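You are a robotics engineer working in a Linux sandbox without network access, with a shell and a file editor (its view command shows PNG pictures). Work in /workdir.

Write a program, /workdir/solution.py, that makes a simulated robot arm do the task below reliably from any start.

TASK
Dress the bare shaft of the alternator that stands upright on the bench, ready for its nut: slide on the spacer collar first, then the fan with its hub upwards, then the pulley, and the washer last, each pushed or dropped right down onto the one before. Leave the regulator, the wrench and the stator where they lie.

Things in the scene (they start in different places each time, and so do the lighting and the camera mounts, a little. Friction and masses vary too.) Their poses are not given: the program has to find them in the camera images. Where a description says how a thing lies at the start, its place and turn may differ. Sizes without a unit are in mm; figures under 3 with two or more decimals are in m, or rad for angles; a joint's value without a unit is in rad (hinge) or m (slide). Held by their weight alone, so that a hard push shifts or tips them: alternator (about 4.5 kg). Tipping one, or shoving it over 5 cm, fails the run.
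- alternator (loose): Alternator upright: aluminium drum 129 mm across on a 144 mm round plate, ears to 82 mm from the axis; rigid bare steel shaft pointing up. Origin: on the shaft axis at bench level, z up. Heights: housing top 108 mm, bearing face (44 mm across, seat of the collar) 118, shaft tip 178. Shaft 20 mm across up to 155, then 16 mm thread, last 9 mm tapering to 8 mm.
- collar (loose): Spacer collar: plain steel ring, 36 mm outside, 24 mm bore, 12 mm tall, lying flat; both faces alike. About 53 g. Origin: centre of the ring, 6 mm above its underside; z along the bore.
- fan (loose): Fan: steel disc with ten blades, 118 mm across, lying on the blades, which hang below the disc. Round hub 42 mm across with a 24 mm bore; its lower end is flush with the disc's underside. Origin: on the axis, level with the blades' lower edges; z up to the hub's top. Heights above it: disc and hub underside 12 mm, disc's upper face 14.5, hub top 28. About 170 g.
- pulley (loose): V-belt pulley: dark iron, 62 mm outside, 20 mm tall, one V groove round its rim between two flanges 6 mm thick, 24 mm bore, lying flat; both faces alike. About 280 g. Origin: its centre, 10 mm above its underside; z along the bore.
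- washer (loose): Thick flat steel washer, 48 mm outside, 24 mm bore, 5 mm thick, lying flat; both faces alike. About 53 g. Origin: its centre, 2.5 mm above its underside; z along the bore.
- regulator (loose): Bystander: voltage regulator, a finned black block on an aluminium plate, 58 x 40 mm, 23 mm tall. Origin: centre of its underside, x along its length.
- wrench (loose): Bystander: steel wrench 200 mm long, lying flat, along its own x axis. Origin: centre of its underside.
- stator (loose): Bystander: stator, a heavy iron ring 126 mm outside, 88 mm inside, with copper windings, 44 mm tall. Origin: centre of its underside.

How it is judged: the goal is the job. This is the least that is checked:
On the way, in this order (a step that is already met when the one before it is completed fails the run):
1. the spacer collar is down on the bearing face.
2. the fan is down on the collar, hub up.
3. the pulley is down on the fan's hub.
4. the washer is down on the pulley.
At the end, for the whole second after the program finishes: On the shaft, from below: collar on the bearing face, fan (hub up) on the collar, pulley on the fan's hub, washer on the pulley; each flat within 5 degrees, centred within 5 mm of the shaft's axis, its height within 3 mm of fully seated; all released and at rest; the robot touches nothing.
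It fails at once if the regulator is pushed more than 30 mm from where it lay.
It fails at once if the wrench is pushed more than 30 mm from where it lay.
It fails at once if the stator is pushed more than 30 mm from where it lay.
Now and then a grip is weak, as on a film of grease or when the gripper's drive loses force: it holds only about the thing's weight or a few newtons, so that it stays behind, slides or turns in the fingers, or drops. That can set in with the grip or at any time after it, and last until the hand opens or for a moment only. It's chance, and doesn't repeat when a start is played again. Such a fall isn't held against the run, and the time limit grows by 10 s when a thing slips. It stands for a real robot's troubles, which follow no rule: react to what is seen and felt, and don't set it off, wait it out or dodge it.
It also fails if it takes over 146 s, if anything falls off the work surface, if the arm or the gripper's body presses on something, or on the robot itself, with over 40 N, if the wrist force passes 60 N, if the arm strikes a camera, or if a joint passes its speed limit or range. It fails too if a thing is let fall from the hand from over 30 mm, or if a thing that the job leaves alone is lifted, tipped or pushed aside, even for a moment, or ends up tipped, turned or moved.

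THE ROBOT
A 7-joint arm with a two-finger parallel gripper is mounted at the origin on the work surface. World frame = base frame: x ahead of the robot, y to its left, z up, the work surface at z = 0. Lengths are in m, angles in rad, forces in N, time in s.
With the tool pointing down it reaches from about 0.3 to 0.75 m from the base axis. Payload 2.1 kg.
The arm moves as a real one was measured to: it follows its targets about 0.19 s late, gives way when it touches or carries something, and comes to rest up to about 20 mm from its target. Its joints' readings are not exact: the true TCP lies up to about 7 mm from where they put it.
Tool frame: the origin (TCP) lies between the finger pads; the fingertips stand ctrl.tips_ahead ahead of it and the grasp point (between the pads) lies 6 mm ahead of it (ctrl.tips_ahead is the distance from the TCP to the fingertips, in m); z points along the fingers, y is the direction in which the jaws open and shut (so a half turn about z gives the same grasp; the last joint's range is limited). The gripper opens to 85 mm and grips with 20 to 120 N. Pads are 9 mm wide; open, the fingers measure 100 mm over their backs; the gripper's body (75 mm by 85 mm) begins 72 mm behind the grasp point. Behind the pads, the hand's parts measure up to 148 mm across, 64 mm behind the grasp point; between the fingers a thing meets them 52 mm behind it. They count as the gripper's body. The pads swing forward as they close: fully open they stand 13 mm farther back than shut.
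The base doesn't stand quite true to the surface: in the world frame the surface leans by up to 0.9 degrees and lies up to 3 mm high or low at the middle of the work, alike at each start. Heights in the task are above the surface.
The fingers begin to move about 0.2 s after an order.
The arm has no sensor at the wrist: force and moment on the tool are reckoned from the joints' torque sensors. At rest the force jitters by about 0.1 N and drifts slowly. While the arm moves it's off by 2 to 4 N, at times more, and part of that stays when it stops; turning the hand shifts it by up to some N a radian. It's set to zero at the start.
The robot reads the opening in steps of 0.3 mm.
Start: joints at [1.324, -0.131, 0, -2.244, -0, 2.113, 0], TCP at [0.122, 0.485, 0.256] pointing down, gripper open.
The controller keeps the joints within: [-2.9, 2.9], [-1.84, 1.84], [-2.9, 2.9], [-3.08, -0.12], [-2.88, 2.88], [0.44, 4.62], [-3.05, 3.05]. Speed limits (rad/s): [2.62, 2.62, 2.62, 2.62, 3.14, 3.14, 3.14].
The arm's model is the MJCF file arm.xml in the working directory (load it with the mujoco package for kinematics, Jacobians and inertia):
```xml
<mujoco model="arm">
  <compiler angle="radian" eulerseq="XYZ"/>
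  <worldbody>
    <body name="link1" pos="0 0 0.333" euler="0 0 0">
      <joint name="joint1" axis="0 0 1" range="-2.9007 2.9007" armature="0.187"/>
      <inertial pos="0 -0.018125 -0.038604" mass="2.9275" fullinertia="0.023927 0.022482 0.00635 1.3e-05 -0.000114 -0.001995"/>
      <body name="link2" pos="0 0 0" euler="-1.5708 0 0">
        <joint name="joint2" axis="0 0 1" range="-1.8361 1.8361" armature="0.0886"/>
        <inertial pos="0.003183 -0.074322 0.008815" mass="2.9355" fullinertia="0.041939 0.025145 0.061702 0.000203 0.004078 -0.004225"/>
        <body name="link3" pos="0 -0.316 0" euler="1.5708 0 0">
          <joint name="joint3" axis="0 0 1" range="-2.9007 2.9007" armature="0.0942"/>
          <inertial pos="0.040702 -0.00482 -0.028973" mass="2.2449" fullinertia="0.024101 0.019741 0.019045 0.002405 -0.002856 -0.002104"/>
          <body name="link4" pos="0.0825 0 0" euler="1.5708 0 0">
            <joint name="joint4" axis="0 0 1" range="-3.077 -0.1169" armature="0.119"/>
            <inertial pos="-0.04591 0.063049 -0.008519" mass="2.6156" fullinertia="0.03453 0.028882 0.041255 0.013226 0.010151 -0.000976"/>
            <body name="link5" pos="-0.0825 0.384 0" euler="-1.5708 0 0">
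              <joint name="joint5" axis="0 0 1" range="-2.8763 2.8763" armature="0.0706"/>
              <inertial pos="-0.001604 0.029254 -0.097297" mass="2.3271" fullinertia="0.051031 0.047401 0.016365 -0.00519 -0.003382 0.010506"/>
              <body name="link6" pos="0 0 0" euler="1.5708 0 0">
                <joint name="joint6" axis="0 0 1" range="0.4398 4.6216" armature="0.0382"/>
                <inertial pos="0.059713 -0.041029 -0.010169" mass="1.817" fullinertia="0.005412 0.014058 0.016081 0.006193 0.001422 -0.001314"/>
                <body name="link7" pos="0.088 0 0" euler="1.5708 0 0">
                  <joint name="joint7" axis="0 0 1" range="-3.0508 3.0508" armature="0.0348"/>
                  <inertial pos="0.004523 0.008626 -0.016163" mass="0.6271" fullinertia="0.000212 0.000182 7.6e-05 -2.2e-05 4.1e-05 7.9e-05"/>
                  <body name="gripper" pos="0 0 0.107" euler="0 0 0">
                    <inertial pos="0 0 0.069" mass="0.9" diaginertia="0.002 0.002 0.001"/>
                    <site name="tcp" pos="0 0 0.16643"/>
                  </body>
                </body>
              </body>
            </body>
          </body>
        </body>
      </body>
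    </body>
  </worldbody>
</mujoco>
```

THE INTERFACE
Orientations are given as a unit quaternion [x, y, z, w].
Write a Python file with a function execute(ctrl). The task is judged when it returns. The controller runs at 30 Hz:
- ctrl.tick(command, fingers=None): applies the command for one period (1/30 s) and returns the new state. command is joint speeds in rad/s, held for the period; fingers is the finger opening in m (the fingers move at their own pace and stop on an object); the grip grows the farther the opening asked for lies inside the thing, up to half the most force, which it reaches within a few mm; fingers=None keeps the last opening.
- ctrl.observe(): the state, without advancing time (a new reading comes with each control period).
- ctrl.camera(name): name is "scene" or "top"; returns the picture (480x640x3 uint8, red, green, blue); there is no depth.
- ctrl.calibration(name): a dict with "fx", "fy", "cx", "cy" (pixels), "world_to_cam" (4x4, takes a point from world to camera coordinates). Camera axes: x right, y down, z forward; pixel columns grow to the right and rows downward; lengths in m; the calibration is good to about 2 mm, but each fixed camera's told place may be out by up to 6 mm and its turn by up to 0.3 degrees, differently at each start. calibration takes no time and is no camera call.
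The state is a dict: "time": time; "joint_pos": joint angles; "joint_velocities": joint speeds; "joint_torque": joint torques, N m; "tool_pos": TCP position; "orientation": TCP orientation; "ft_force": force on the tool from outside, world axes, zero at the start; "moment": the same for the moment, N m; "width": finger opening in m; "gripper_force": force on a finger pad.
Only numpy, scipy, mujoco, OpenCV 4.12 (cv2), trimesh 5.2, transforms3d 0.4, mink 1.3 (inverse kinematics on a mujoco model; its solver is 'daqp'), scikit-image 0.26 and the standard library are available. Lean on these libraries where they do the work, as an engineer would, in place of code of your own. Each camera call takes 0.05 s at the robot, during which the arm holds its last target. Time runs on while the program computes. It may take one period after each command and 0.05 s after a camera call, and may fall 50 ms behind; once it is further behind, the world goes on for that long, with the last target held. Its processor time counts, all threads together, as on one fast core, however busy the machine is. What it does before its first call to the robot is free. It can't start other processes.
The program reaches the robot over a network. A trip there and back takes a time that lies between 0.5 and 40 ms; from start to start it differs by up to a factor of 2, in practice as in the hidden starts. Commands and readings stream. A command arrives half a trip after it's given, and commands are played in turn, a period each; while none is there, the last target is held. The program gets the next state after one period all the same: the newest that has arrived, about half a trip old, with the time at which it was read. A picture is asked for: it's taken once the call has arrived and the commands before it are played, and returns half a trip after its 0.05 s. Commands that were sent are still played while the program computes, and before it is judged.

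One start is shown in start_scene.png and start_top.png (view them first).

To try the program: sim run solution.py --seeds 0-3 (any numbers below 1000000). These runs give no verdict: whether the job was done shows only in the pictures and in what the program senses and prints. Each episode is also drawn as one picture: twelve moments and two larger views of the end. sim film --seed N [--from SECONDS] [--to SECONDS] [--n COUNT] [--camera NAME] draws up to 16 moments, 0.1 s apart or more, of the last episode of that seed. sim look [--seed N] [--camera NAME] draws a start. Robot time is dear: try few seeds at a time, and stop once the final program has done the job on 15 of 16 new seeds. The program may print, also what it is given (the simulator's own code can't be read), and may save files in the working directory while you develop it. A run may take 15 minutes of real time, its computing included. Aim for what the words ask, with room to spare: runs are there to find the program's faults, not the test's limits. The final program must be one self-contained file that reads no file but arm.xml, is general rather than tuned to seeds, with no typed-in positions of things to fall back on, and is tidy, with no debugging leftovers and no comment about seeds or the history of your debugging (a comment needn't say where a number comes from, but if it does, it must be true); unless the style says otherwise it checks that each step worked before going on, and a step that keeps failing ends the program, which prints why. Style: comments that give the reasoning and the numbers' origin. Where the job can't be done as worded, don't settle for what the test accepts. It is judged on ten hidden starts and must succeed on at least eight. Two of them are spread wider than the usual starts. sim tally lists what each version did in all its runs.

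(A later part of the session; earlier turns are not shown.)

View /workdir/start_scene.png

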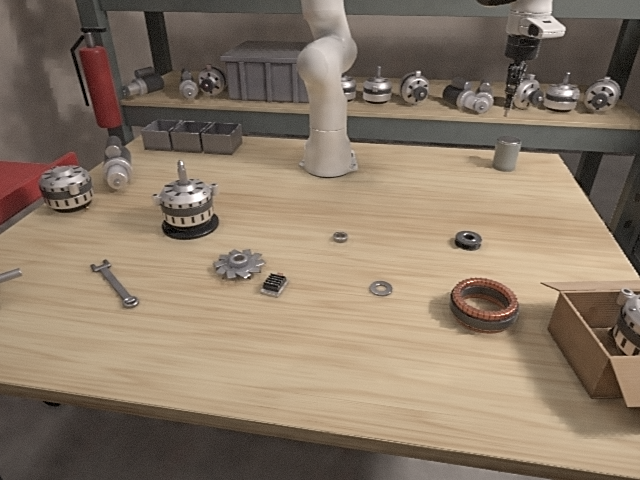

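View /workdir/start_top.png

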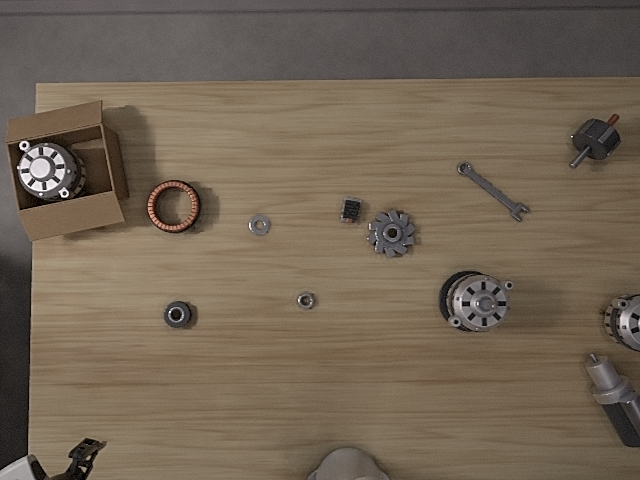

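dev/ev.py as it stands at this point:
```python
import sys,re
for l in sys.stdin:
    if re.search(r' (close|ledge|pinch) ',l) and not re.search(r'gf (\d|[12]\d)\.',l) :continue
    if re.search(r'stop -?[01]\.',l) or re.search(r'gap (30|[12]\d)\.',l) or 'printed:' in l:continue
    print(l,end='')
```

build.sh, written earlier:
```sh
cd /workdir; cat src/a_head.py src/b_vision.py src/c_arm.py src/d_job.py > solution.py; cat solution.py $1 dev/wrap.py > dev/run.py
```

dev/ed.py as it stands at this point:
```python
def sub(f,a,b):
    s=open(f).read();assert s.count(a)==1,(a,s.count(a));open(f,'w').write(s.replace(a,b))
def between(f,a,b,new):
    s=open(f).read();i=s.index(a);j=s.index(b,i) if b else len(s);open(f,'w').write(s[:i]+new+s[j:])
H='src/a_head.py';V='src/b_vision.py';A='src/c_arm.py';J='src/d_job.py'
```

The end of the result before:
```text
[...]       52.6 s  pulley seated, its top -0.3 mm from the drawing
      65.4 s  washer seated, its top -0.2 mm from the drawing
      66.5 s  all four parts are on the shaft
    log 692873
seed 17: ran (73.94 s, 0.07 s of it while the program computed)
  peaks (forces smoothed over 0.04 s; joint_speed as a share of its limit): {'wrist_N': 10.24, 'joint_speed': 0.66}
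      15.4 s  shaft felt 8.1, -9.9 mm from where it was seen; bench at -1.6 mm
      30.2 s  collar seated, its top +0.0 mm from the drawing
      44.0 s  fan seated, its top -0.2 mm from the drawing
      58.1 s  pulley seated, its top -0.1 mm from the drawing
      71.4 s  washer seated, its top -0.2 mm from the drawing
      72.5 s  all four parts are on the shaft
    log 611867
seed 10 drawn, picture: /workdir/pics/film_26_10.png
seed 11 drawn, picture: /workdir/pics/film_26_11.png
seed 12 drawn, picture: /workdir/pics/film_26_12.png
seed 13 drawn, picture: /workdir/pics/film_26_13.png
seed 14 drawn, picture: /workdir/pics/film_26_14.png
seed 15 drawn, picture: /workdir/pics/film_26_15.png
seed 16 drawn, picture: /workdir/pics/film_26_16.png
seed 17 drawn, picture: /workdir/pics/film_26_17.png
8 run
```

```bash
cd /workdir; cat > dev/inj.py <<'E'

# ---- development only: make each part drop once, at a chosen distance from the shaft
_carry=Job.carry;_done=set();_rng=None
def carry(self,part,place,jaw):
    global _rng
    if _rng is None:_rng=np.random.default_rng(int(abs(self.seen_shaft[0])*1e7))
    arm=self.arm;ctrl=arm.ctrl
    if part.name in _done or np.linalg.norm(place[:2]-self.shaft)>.01 or part.name not in DROP:return _carry(self,part,place,jaw)
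    _done.add(part.name);d0=np.linalg.norm(arm.pos[:2]-self.shaft);d=_rng.uniform(*RANGE(d0));n=[0]
    class C:
        tips_ahead=ctrl.tips_ahead
        def tick(s,v,f):
            if np.linalg.norm(arm.pos[:2]-self.shaft)<d and n[0]<9:
                n[0]+=1;f=part.grip+.002
            if n[0]==9:n[0]+=1;self.say(f'INJECTED drop of {part.name} at d={np.linalg.norm(arm.pos[:2]-self.shaft)*1e3:.0f} z={arm.pos[2]*1e3:.0f}')
            return ctrl.tick(v,f)
    arm.ctrl=C()
    return _carry(self,part,place,jaw)
Job.carry=carry
_j=Job.__init__
def init(s,c):
    global _rng
    _done.clear();_rng=None;_j(s,c)
Job.__init__=init
DROP={'collar','fan','pulley','washer'};RANGE=lambda d0:(.5*d0,d0)
E
sh dev/build.sh dev/inj.py; sim run dev/run.py --seeds 10-12 | tee data/o2.txt | python dev/ev.py
```

```text
seed 10: ran (84.58 s, 0.12 s of it while the program computed)
  peaks (forces smoothed over 0.04 s; joint_speed as a share of its limit): {'wrist_N': 10.98, 'joint_speed': 0.66}
      11.2 s  shaft felt 3.4, -3.3 mm from where it was seen; bench at 1.4 mm
      19.9 s  INJECTED drop of collar at d=116 z=196
      20.6 s  the collar slipped out of the hand
      38.7 s  collar seated, its top -0.5 mm from the drawing
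      47.8 s  INJECTED drop of fan at d=48 z=213
      48.2 s  the fan slipped out of the hand
      51.3 s  the fan is not on the bench; it may have fallen onto the shaft
      55.6 s  the fan hangs 42 mm above its seat
      59.8 s  close fan w 31.1 gf 0.0 err [ 0.03 -0.   -0.31]
      59.8 s  the jaws closed to 31 mm, not on the fan
      68.5 s  close fan w 31.1 gf 0.3 err [0.73 0.11 0.41]
      68.5 s  the jaws closed to 31 mm, not on the fan
      75.7 s  close fan w 31.2 gf 1.6 err [-0.84 -0.23  1.33]
      75.7 s  the jaws closed to 31 mm, not on the fan
      83.1 s  close fan w 31.1 gf 0.4 err [0.83 0.14 0.43]
      83.1 s  the jaws closed to 31 mm, not on the fan
    Stopped: the fan could not be fitted in five tries.
    log 243520
    DIP t=19.9 z=196 [34, 0, 0, 0, 0, 0, 0, 0, 0, 0]
    DIP t=47.8 z=213 [32, 0, 0, 0, 0, 0, 0, 0, 0, 0]
seed 11: ran (122.17 s, 0.19 s of it while the program computed)
  peaks (forces smoothed over 0.04 s; joint_speed as a share of its limit): {'wrist_N': 10.19, 'joint_speed': 0.66}
      11.4 s  shaft felt 7.6, -3.5 mm from where it was seen; bench at -1.5 mm
      20.6 s  INJECTED drop of collar at d=40 z=197
      20.9 s  the collar slipped out of the hand
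      37.6 s  collar seated, its top +0.0 mm from the drawing
      46.6 s  INJECTED drop of fan at d=172 z=209
      47.4 s  the fan slipped out of the hand
      64.1 s  fan seated, its top -0.1 mm from the drawing
      72.7 s  INJECTED drop of pulley at d=353 z=191
      73.4 s  the pulley slipped out of the hand
      75.6 s  pick pulley [0.55 0.02] gap 0.0 best 25.1
      80.9 s  moving the pulley to a clear spot
      94.1 s  pulley seated, its top -0.2 mm from the drawing
     102.9 s  INJECTED drop of washer at d=68 z=188
     103.5 s  the washer slipped out of the hand
     119.5 s  washer seated, its top -0.2 mm from the drawing
     120.7 s  all four parts are on the shaft
    log 652381
    DIP t=20.5 z=197 [32, 0, 0, 0, 0, 0, 0, 0, 0, 0]
    DIP t=45.2 z=11 [41, 41, 40, 40, 40, 37, 37, 37, 37, 37]
    DIP t=72.6 z=189 [33, 0, 0, 0, 0, 0, 0, 0, 0, 0]
    DIP t=102.9 z=188 [38, 0, 0, 0, 0, 0, 0, 0, 0, 0]
seed 12: ran (88.05 s)
  peaks (forces smoothed over 0.04 s; joint_speed as a share of its limit): {'wrist_N': 9.61, 'joint_speed': 0.66}
      14.7 s  shaft felt 3.4, -6.1 mm from where it was seen; bench at -0.3 mm
      23.6 s  INJECTED drop of collar at d=66 z=197
      24.1 s  the collar slipped out of the hand
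      32.4 s  close collar w 34.6 gf 8.2 err [0.61 0.09 0.04]
      41.3 s  collar seated, its top -0.1 mm from the drawing
      50.2 s  INJECTED drop of fan at d=47 z=210
      50.6 s  the fan slipped out of the hand
      59.3 s  close fan w 31.1 gf 0.0 err [ 0.32  0.09 -0.68]
      59.3 s  the jaws closed to 31 mm, not on the fan
      68.4 s  close fan w 31.1 gf 0.0 err [ 0.26 -0.02 -0.63]
      68.4 s  the jaws closed to 31 mm, not on the fan
      77.5 s  close fan w 31.1 gf 0.0 err [ 0.23 -0.03 -0.64]
      77.5 s  the jaws closed to 31 mm, not on the fan
      86.6 s  close fan w 31.1 gf 0.0 err [ 0.24 -0.   -0.65]
      86.6 s  the jaws closed to 31 mm, not on the fan
    Stopped: the fan could not be fitted in five tries.
    log 417769
    DIP t=23.4 z=195 [14, 64, 23, 0, 0, 0, 0, 0, 0, 0]
    DIP t=23.6 z=197 [23, 0, 0, 0, 0, 0, 0, 0, 0, 0]
    DIP t=32.3 z=2 [22, 8, 8, 8, 0, 0, 0, 0, 0, 0]
    DIP t=50.1 z=209 [16, 0, 0, 0, 0, 0, 0, 0, 0, 0]
seed 10 drawn, picture: /workdir/pics/film_29_10.png
seed 11 drawn, picture: /workdir/pics/film_29_11.png
seed 12 drawn, picture: /workdir/pics/film_29_12.png
3 run
```

```bash
cd /workdir; sim film --seed 10 --from 47.5 --to 61 --n 12; sim film --seed 12 --from 49.9 --to 51.4 --n 12; python -c "
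import pickle,cv2,numpy as np
o=[]
for k in(243520,417769):
  L,I,C,E=pickle.load(open(f'data/run_{k}.pk','rb'))
  o.append(np.hstack([I[6][1][130:400,130:560],E['scene'][100:370,100:530]]))
cv2.imwrite('pics/t.png',cv2.resize(np.vstack(o)[...,::-1],None,fx=2.2,fy=2.2,interpolation=cv2.INTER_CUBIC))"
```

View /workdir/pics/t.png

```text
picture: /workdir/pics/part_1_10.png
picture: /workdir/pics/part_2_12.png
```

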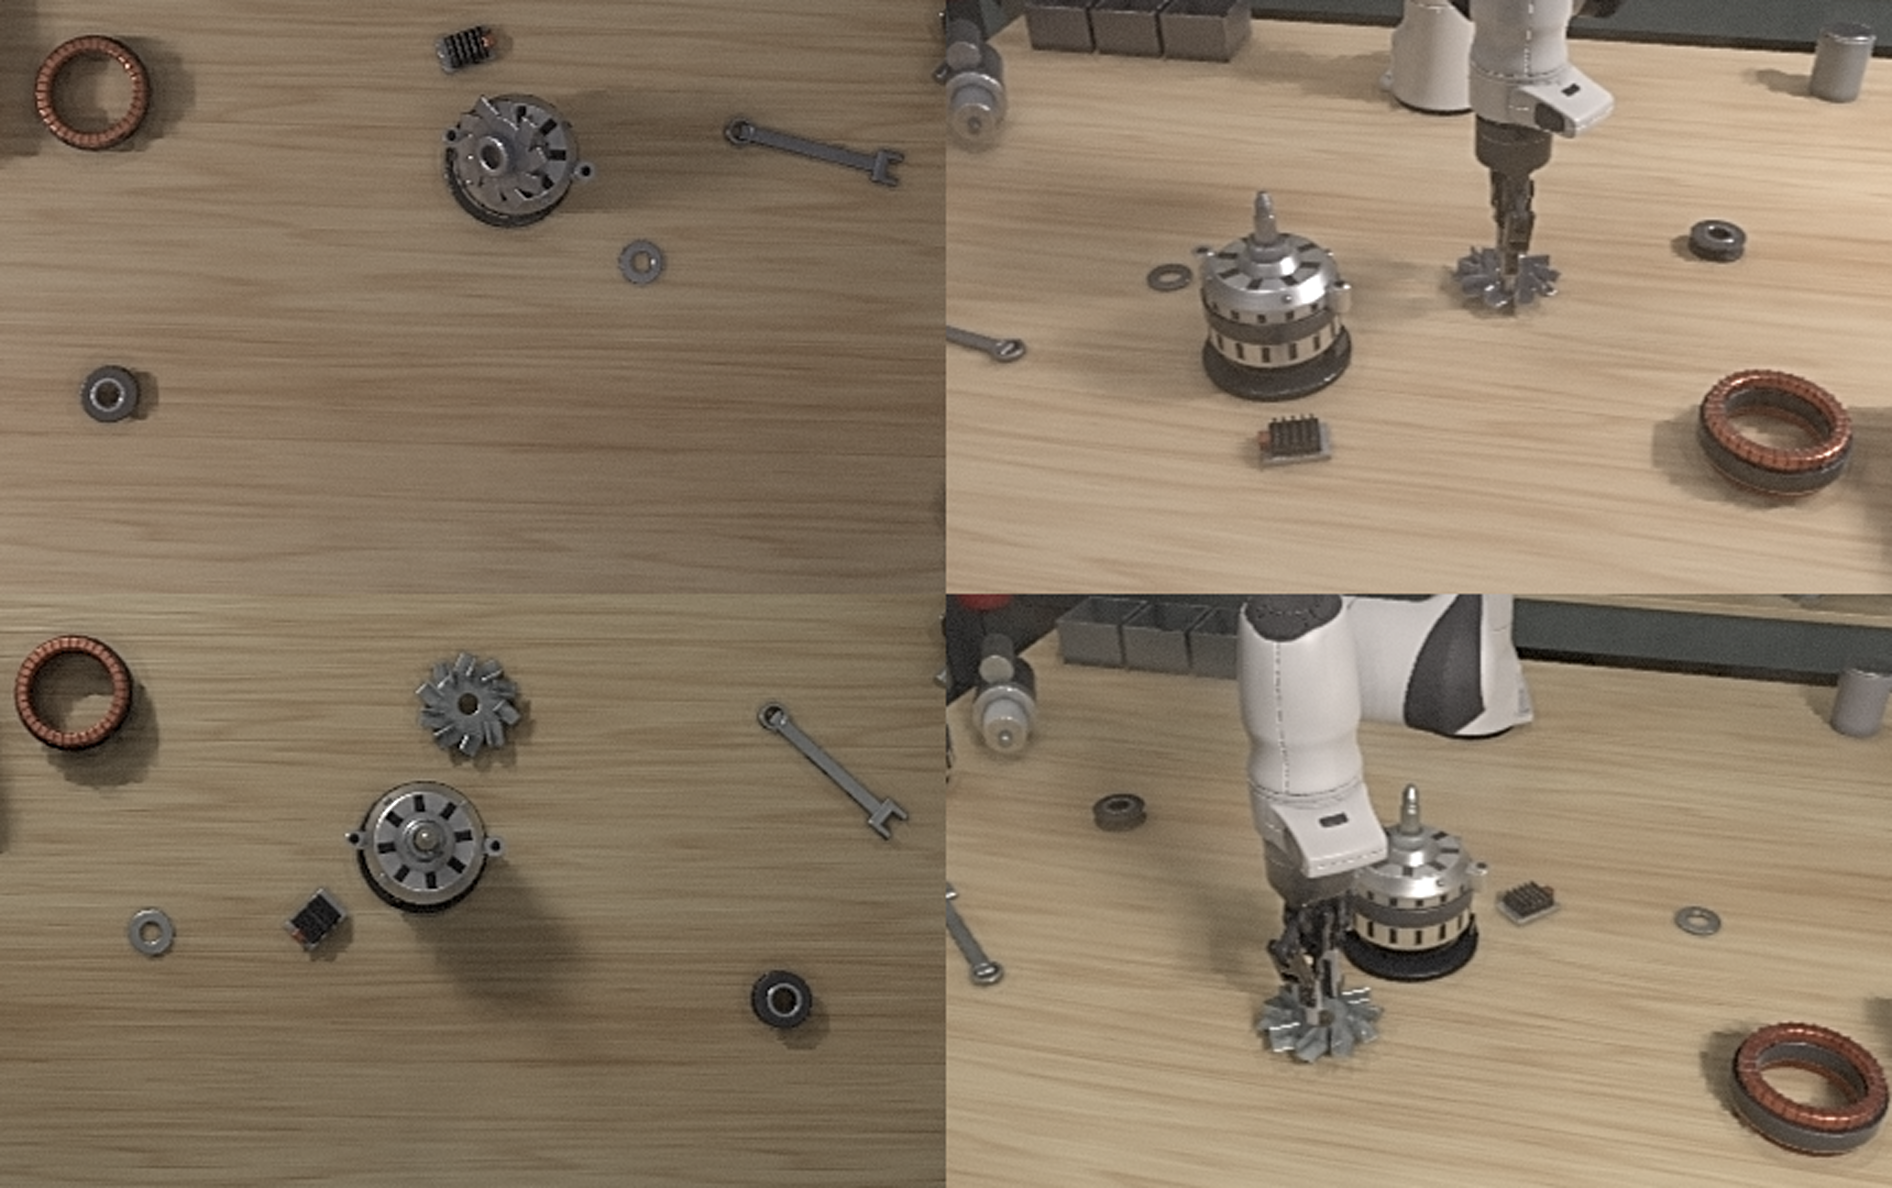

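```bash
cd /workdir; cat > dev/off.py <<'E'
import glob,pickle
exec(open('src/a_head.py').read()+open('src/b_vision.py').read())
np.set_printoptions(precision=1,suppress=True)
class C:
    def __init__(s,d):s.d=d;s.i=0
    def calibration(s,n):return s.d[n][1]
    def camera(s,n):s.i+=1;return s.d[n][0][s.i%3]
R=[]
for f in glob.glob('data/run_*'):
    L,I,cal,E=pickle.load(open(f,'rb'));a=TopView(C({'top':([i[1] for i in I[:3]],cal['top'])})).find_alternator()
    s=[l['pos'] for l in L if l['op']==.026][20][:2];o=(s-a)*1e3;az=azimuth(a)
    R.append(np.r_[a,o,o@heading(az),o@heading(az+np.pi/2)])
R=np.array(R);R=R[np.argsort(R[:,1])];print(np.c_[R[:,:2]*1e3,R[:,2:]]);print(R[:,2:].mean(0),R[:,2:].std(0))
X=np.c_[np.ones(len(R)),R[:,0]-.5,R[:,1]];print(np.linalg.lstsq(X,R[:,2:4],rcond=None)[0])
E
python dev/off.py; mkdir -p data/looks; for s in $(seq 100 139); do p=$(sim look --seed $s --camera top | awk '{print $2}'); mv $p data/looks/$s.png; done
cat > dev/v2.py <<'E'
import glob,pickle
exec(open('src/a_head.py').read()+open('src/b_vision.py').read())
cal=pickle.load(open('data/start_525739.pk','rb'))['top'][1]
class C:
    def __init__(s,d):s.d=d
    def calibration(s,n):return cal
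    def camera(s,n):return s.d
rows=[];pos=[];bad=0
for f in sorted(glob.glob('data/looks/*')):
    im=cv2.imread(f)[...,::-1].astype(np.float32);ref=None
    for gain in([1,1,1],[.55,.55,.55],[1.5,1.5,1.5],[1.12,1,.82],[.88,1,1.18]):
        v=TopView(C(np.clip(im*gain,0,255)));a=v.find_alternator();P=v.find_parts(PARTS,IN_REACH&~within(a,.072))
        X=np.array([a]+[P.get(p,[9,9]) for p in PARTS])
        if ref is None:
            ref=X;al=IN_REACH&~within(a,.072)
            for p,x in P.items():al&=~within(x,p.radius+.008)
            rows.append([v.score]+[v.scores[p.name] for p in PARTS]+[peak(v.match(p),al)[1] for p in PARTS]);pos.append(X)
        elif abs(X-ref).max()>.002:print(f,gain,(X-ref).round(3).tolist(),v.score)
rows=np.array(rows);pos=np.array(pos);print(rows.min(0).round(2),rows.max(0).round(2));print(pos.min(0).round(2),pos.max(0).round(2),np.linalg.norm(pos,axis=2).min(0),np.linalg.norm(pos,axis=2).max(0))
print(np.linalg.norm(pos[:,1:]-pos[:,:1],axis=2).min(0))
E
python dev/v2.py
```

```text
[[ 377.9 -343.6   -5.    -4.6   -0.6   -6.8]
 [ 423.1 -284.5    5.7   -7.6    8.9   -3.1]
 [ 402.2 -208.6    7.6   -2.4    7.8    1.4]
 [ 413.4 -131.9    7.8  -10.9   10.7   -8. ]
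 [ 702.8 -104.4    3.8  -10.     5.2   -9.3]
 [ 618.5  -70.7    3.    -2.8    3.3   -2.5]
 [ 510.2  -65.6   -3.9   -5.    -3.2   -5.5]
 [ 545.2   29.3    8.6  -12.1    8.   -12.5]
 [ 539.5   30.4    3.4   -6.1    3.    -6.3]
 [ 464.9   55.     6.6    3.8    7.     3. ]
 [ 583.9   88.     3.9   -5.7    3.    -6.3]
 [ 388.2  266.6    0.1   -1.8   -1.    -1.5]
 [ 339.1  325.7    1.8    2.1    2.7    0.3]]
[ 3.3 -4.9  4.2 -4.4] [4.1 4.5 4.  4.3]
[[  3.4  -4.8]
 [  5.7 -17.2]
 [  0.6   9.5]]
Traceback (most recent call last):
  File "/workdir/dev/v2.py", line 12, in <module>
    v=TopView(C(np.clip(im*gain,0,255)));a=v.find_alternator();P=v.find_parts(PARTS,IN_REACH&~within(a,.072))
                                           ~~~~~~~~~~~~~~~~~^^
  File "<string>", line 154, in find_alternator
GiveUp: the alternator is not to be seen
```

```bash
cd /workdir; sed -i 's/v=TopView(C(np.clip(im\*gain,0,255)));a=v.find_alternator();P=/v=TopView(C(np.clip(im*gain,0,255)))\n        try:a=v.find_alternator()\n        except GiveUp:print(f,gain,"no alternator");continue\n        P=/' dev/v2.py; python dev/v2.py
```

```text
data/looks/100.png [1.12, 1, 0.82] no alternator
data/looks/101.png [1.12, 1, 0.82] no alternator
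data/looks/101.png [0.88, 1, 1.18] [[0.0, 0.0], [-0.0, 0.001], [-0.001, 0.001], [0.253, 0.154], [8.285, 9.012]] 0.23472163081169128
data/looks/102.png [1.12, 1, 0.82] no alternator
data/looks/103.png [1.12, 1, 0.82] no alternator
data/looks/104.png [0.88, 1, 1.18] [[-0.0, -0.0], [0.0, 0.001], [-0.0, 0.001], [0.104, -0.613], [8.46, 9.285]] 0.2680116891860962
data/looks/105.png [1.12, 1, 0.82] no alternator
data/looks/105.png [0.88, 1, 1.18] [[0.0, -0.0], [8.471, 8.65], [-0.001, 0.001], [0.001, 0.002], [-0.121, 0.534]] 0.2590227723121643
data/looks/106.png [0.88, 1, 1.18] [[0.0, 0.0], [8.375, 8.884], [0.0, 0.0], [0.109, -0.106], [0.1, 0.2]] 0.25426146388053894
data/looks/107.png [1.12, 1, 0.82] no alternator
data/looks/108.png [0.88, 1, 1.18] [[-0.0, -0.0], [8.372, 8.977], [-0.0, 0.001], [-0.207, 0.122], [0.2, 0.126]] 0.3014051914215088
data/looks/109.png [0.88, 1, 1.18] [[0.0, -0.0], [8.534, 8.644], [0.0, 0.001], [0.027, -0.244], [-0.094, 0.418]] 0.2553125023841858
data/looks/110.png [1.12, 1, 0.82] no alternator
data/looks/110.png [0.88, 1, 1.18] [[0.0, -0.0], [8.501, 9.105], [-0.0, 0.001], [-0.083, 0.063], [-0.03, -0.419]] 0.2429499328136444
data/looks/112.png [1.12, 1, 0.82] no alternator
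data/looks/112.png [0.88, 1, 1.18] [[0.0, -0.0], [8.438, 8.912], [-0.001, 0.001], [0.001, 0.001], [0.148, -0.185]] 0.27449831366539
data/looks/113.png [1.12, 1, 0.82] no alternator
data/looks/113.png [0.88, 1, 1.18] [[0.0, -0.0], [8.563, 9.251], [-0.001, 0.0], [0.001, 0.001], [8.574, 8.659]] 0.2294577956199646
data/looks/114.png [0.88, 1, 1.18] [[0.0, -0.0], [8.486, 9.057], [0.001, 0.0], [0.17, 0.084], [-0.148, 0.161]] 0.22516131401062012
data/looks/115.png [1.12, 1, 0.82] no alternator
data/looks/115.png [0.88, 1, 1.18] [[0.0, -0.0], [8.537, 9.058], [-0.0, 0.001], [-0.144, 0.132], [8.456, 8.97]] 0.22140800952911377
data/looks/116.png [1.12, 1, 0.82] no alternator
data/looks/116.png [0.88, 1, 1.18] [[0.0, -0.0], [8.427, 8.727], [0.0, 0.001], [0.0, -0.0], [0.024, 0.108]] 0.1851774901151657
data/looks/118.png [1.12, 1, 0.82] no alternator
data/looks/118.png [0.88, 1, 1.18] [[0.0, 0.0], [-0.0, -0.001], [0.0, -0.0], [-0.0, 0.002], [8.559, 9.03]] 0.24052643775939941
data/looks/119.png [1.12, 1, 0.82] no alternator
data/looks/119.png [0.88, 1, 1.18] [[-0.0, 0.0], [8.451, 9.086], [8.379, 8.948], [-0.001, 0.002], [0.211, 0.291]] 0.27504128217697144
data/looks/120.png [0.88, 1, 1.18] [[-0.0, -0.0], [8.327, 9.072], [-0.002, 0.001], [-0.001, 0.001], [0.001, 0.0]] 0.28570982813835144
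data/looks/121.png [1.12, 1, 0.82] no alternator
data/looks/122.png [1.12, 1, 0.82] no alternator
data/looks/122.png [0.88, 1, 1.18] [[0.0, 0.0], [8.631, 8.748], [-0.001, 0.001], [-0.001, 0.0], [-0.312, 0.32]] 0.20387130975723267
data/looks/123.png [0.88, 1, 1.18] [[-0.0, -0.0], [0.0, -0.001], [-0.0, 0.001], [-0.001, 0.001], [8.402, 8.79]] 0.26587003469467163
data/looks/124.png [0.88, 1, 1.18] [[-0.0, -0.0], [8.517, 8.796], [0.001, 0.001], [0.236, 0.574], [-0.077, -0.023]] 0.2637188732624054
data/looks/125.png [1.12, 1, 0.82] no alternator
data/looks/126.png [1.12, 1, 0.82] no alternator
data/looks/126.png [0.88, 1, 1.18] [[0.0, -0.0], [-0.001, 0.001], [-0.002, 0.001], [0.263, -0.439], [8.407, 9.098]] 0.27005964517593384
data/looks/127.png [1.12, 1, 0.82] no alternator
data/looks/127.png [0.88, 1, 1.18] [[0.0, -0.0], [8.422, 8.763], [0.001, 0.001], [0.001, -0.0], [0.123, 0.018]] 0.2045343816280365
data/looks/128.png [0.88, 1, 1.18] [[0.0, -0.0], [8.473, 8.941], [-0.002, 0.001], [0.001, 0.002], [0.01, -0.246]] 0.30653536319732666
data/looks/129.png [0.88, 1, 1.18] [[0.0, -0.0], [8.394, 8.851], [-0.001, 0.001], [0.016, 0.347], [0.204, -0.012]] 0.2580294907093048
data/looks/130.png [0.88, 1, 1.18] [[0.0, -0.0], [8.499, 9.343], [0.0, 0.002], [0.001, 0.001], [0.107, -0.64]] 0.25414544343948364
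data/looks/132.png [1.12, 1, 0.82] no alternator
data/looks/133.png [1.12, 1, 0.82] no alternator
data/looks/133.png [0.88, 1, 1.18] [[0.0, 0.0], [0.001, 0.001], [0.0, 0.001], [-0.039, 0.383], [8.606, 8.938]] 0.2293814718723297
data/looks/134.png [0.88, 1, 1.18] [[0.0, 0.0], [8.507, 8.936], [-0.001, 0.001], [-0.0, 0.002], [0.069, -0.058]] 0.2751399278640747
data/looks/135.png [1.12, 1, 0.82] no alternator
data/looks/135.png [0.88, 1, 1.18] [[0.0, 0.0], [8.318, 9.166], [0.001, 0.001], [-0.168, -0.202], [8.574, 9.021]] 0.237075537443161
data/looks/136.png [1.12, 1, 0.82] no alternator
data/looks/136.png [0.88, 1, 1.18] [[-0.0, 0.0], [-0.0, 0.002], [-0.001, 0.002], [0.289, 0.407], [8.324, 8.953]] 0.28620022535324097
data/looks/137.png [1.12, 1, 0.82] no alternator
data/looks/137.png [0.88, 1, 1.18] [[-0.0, -0.0], [8.487, 9.199], [0.002, 0.002], [-0.267, -0.548], [0.152, 0.196]] 0.26051896810531616
data/looks/138.png [1.12, 1, 0.82] no alternator
data/looks/138.png [0.88, 1, 1.18] [[-0.0, -0.0], [8.443, 9.235], [-0.001, 0.001], [0.0, 0.001], [-0.036, -0.08]] 0.24426783621311188
data/looks/139.png [1.12, 1, 0.82] no alternator
[0.18 0.83 0.88 0.86 0.93 0.44 0.28 0.4  0.41] [0.32 0.93 0.92 0.96 0.96 0.56 0.49 0.53 0.6 ]
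[[ 0.33 -0.42]
 [ 0.36 -0.46]
 [ 0.33 -0.37]
 [ 0.32 -0.39]
 [ 0.34 -0.39]] [[0.71 0.38]
 [0.68 0.36]
 [0.72 0.37]
 [0.69 0.37]
 [0.71 0.34]] [0.40653449 0.44724331 0.41236233 0.41854501 0.39933265] [0.70614881 0.70221501 0.7169403  0.6973655  0.71474524]
[0.13624682 0.15596686 0.15758103 0.12381884]
```

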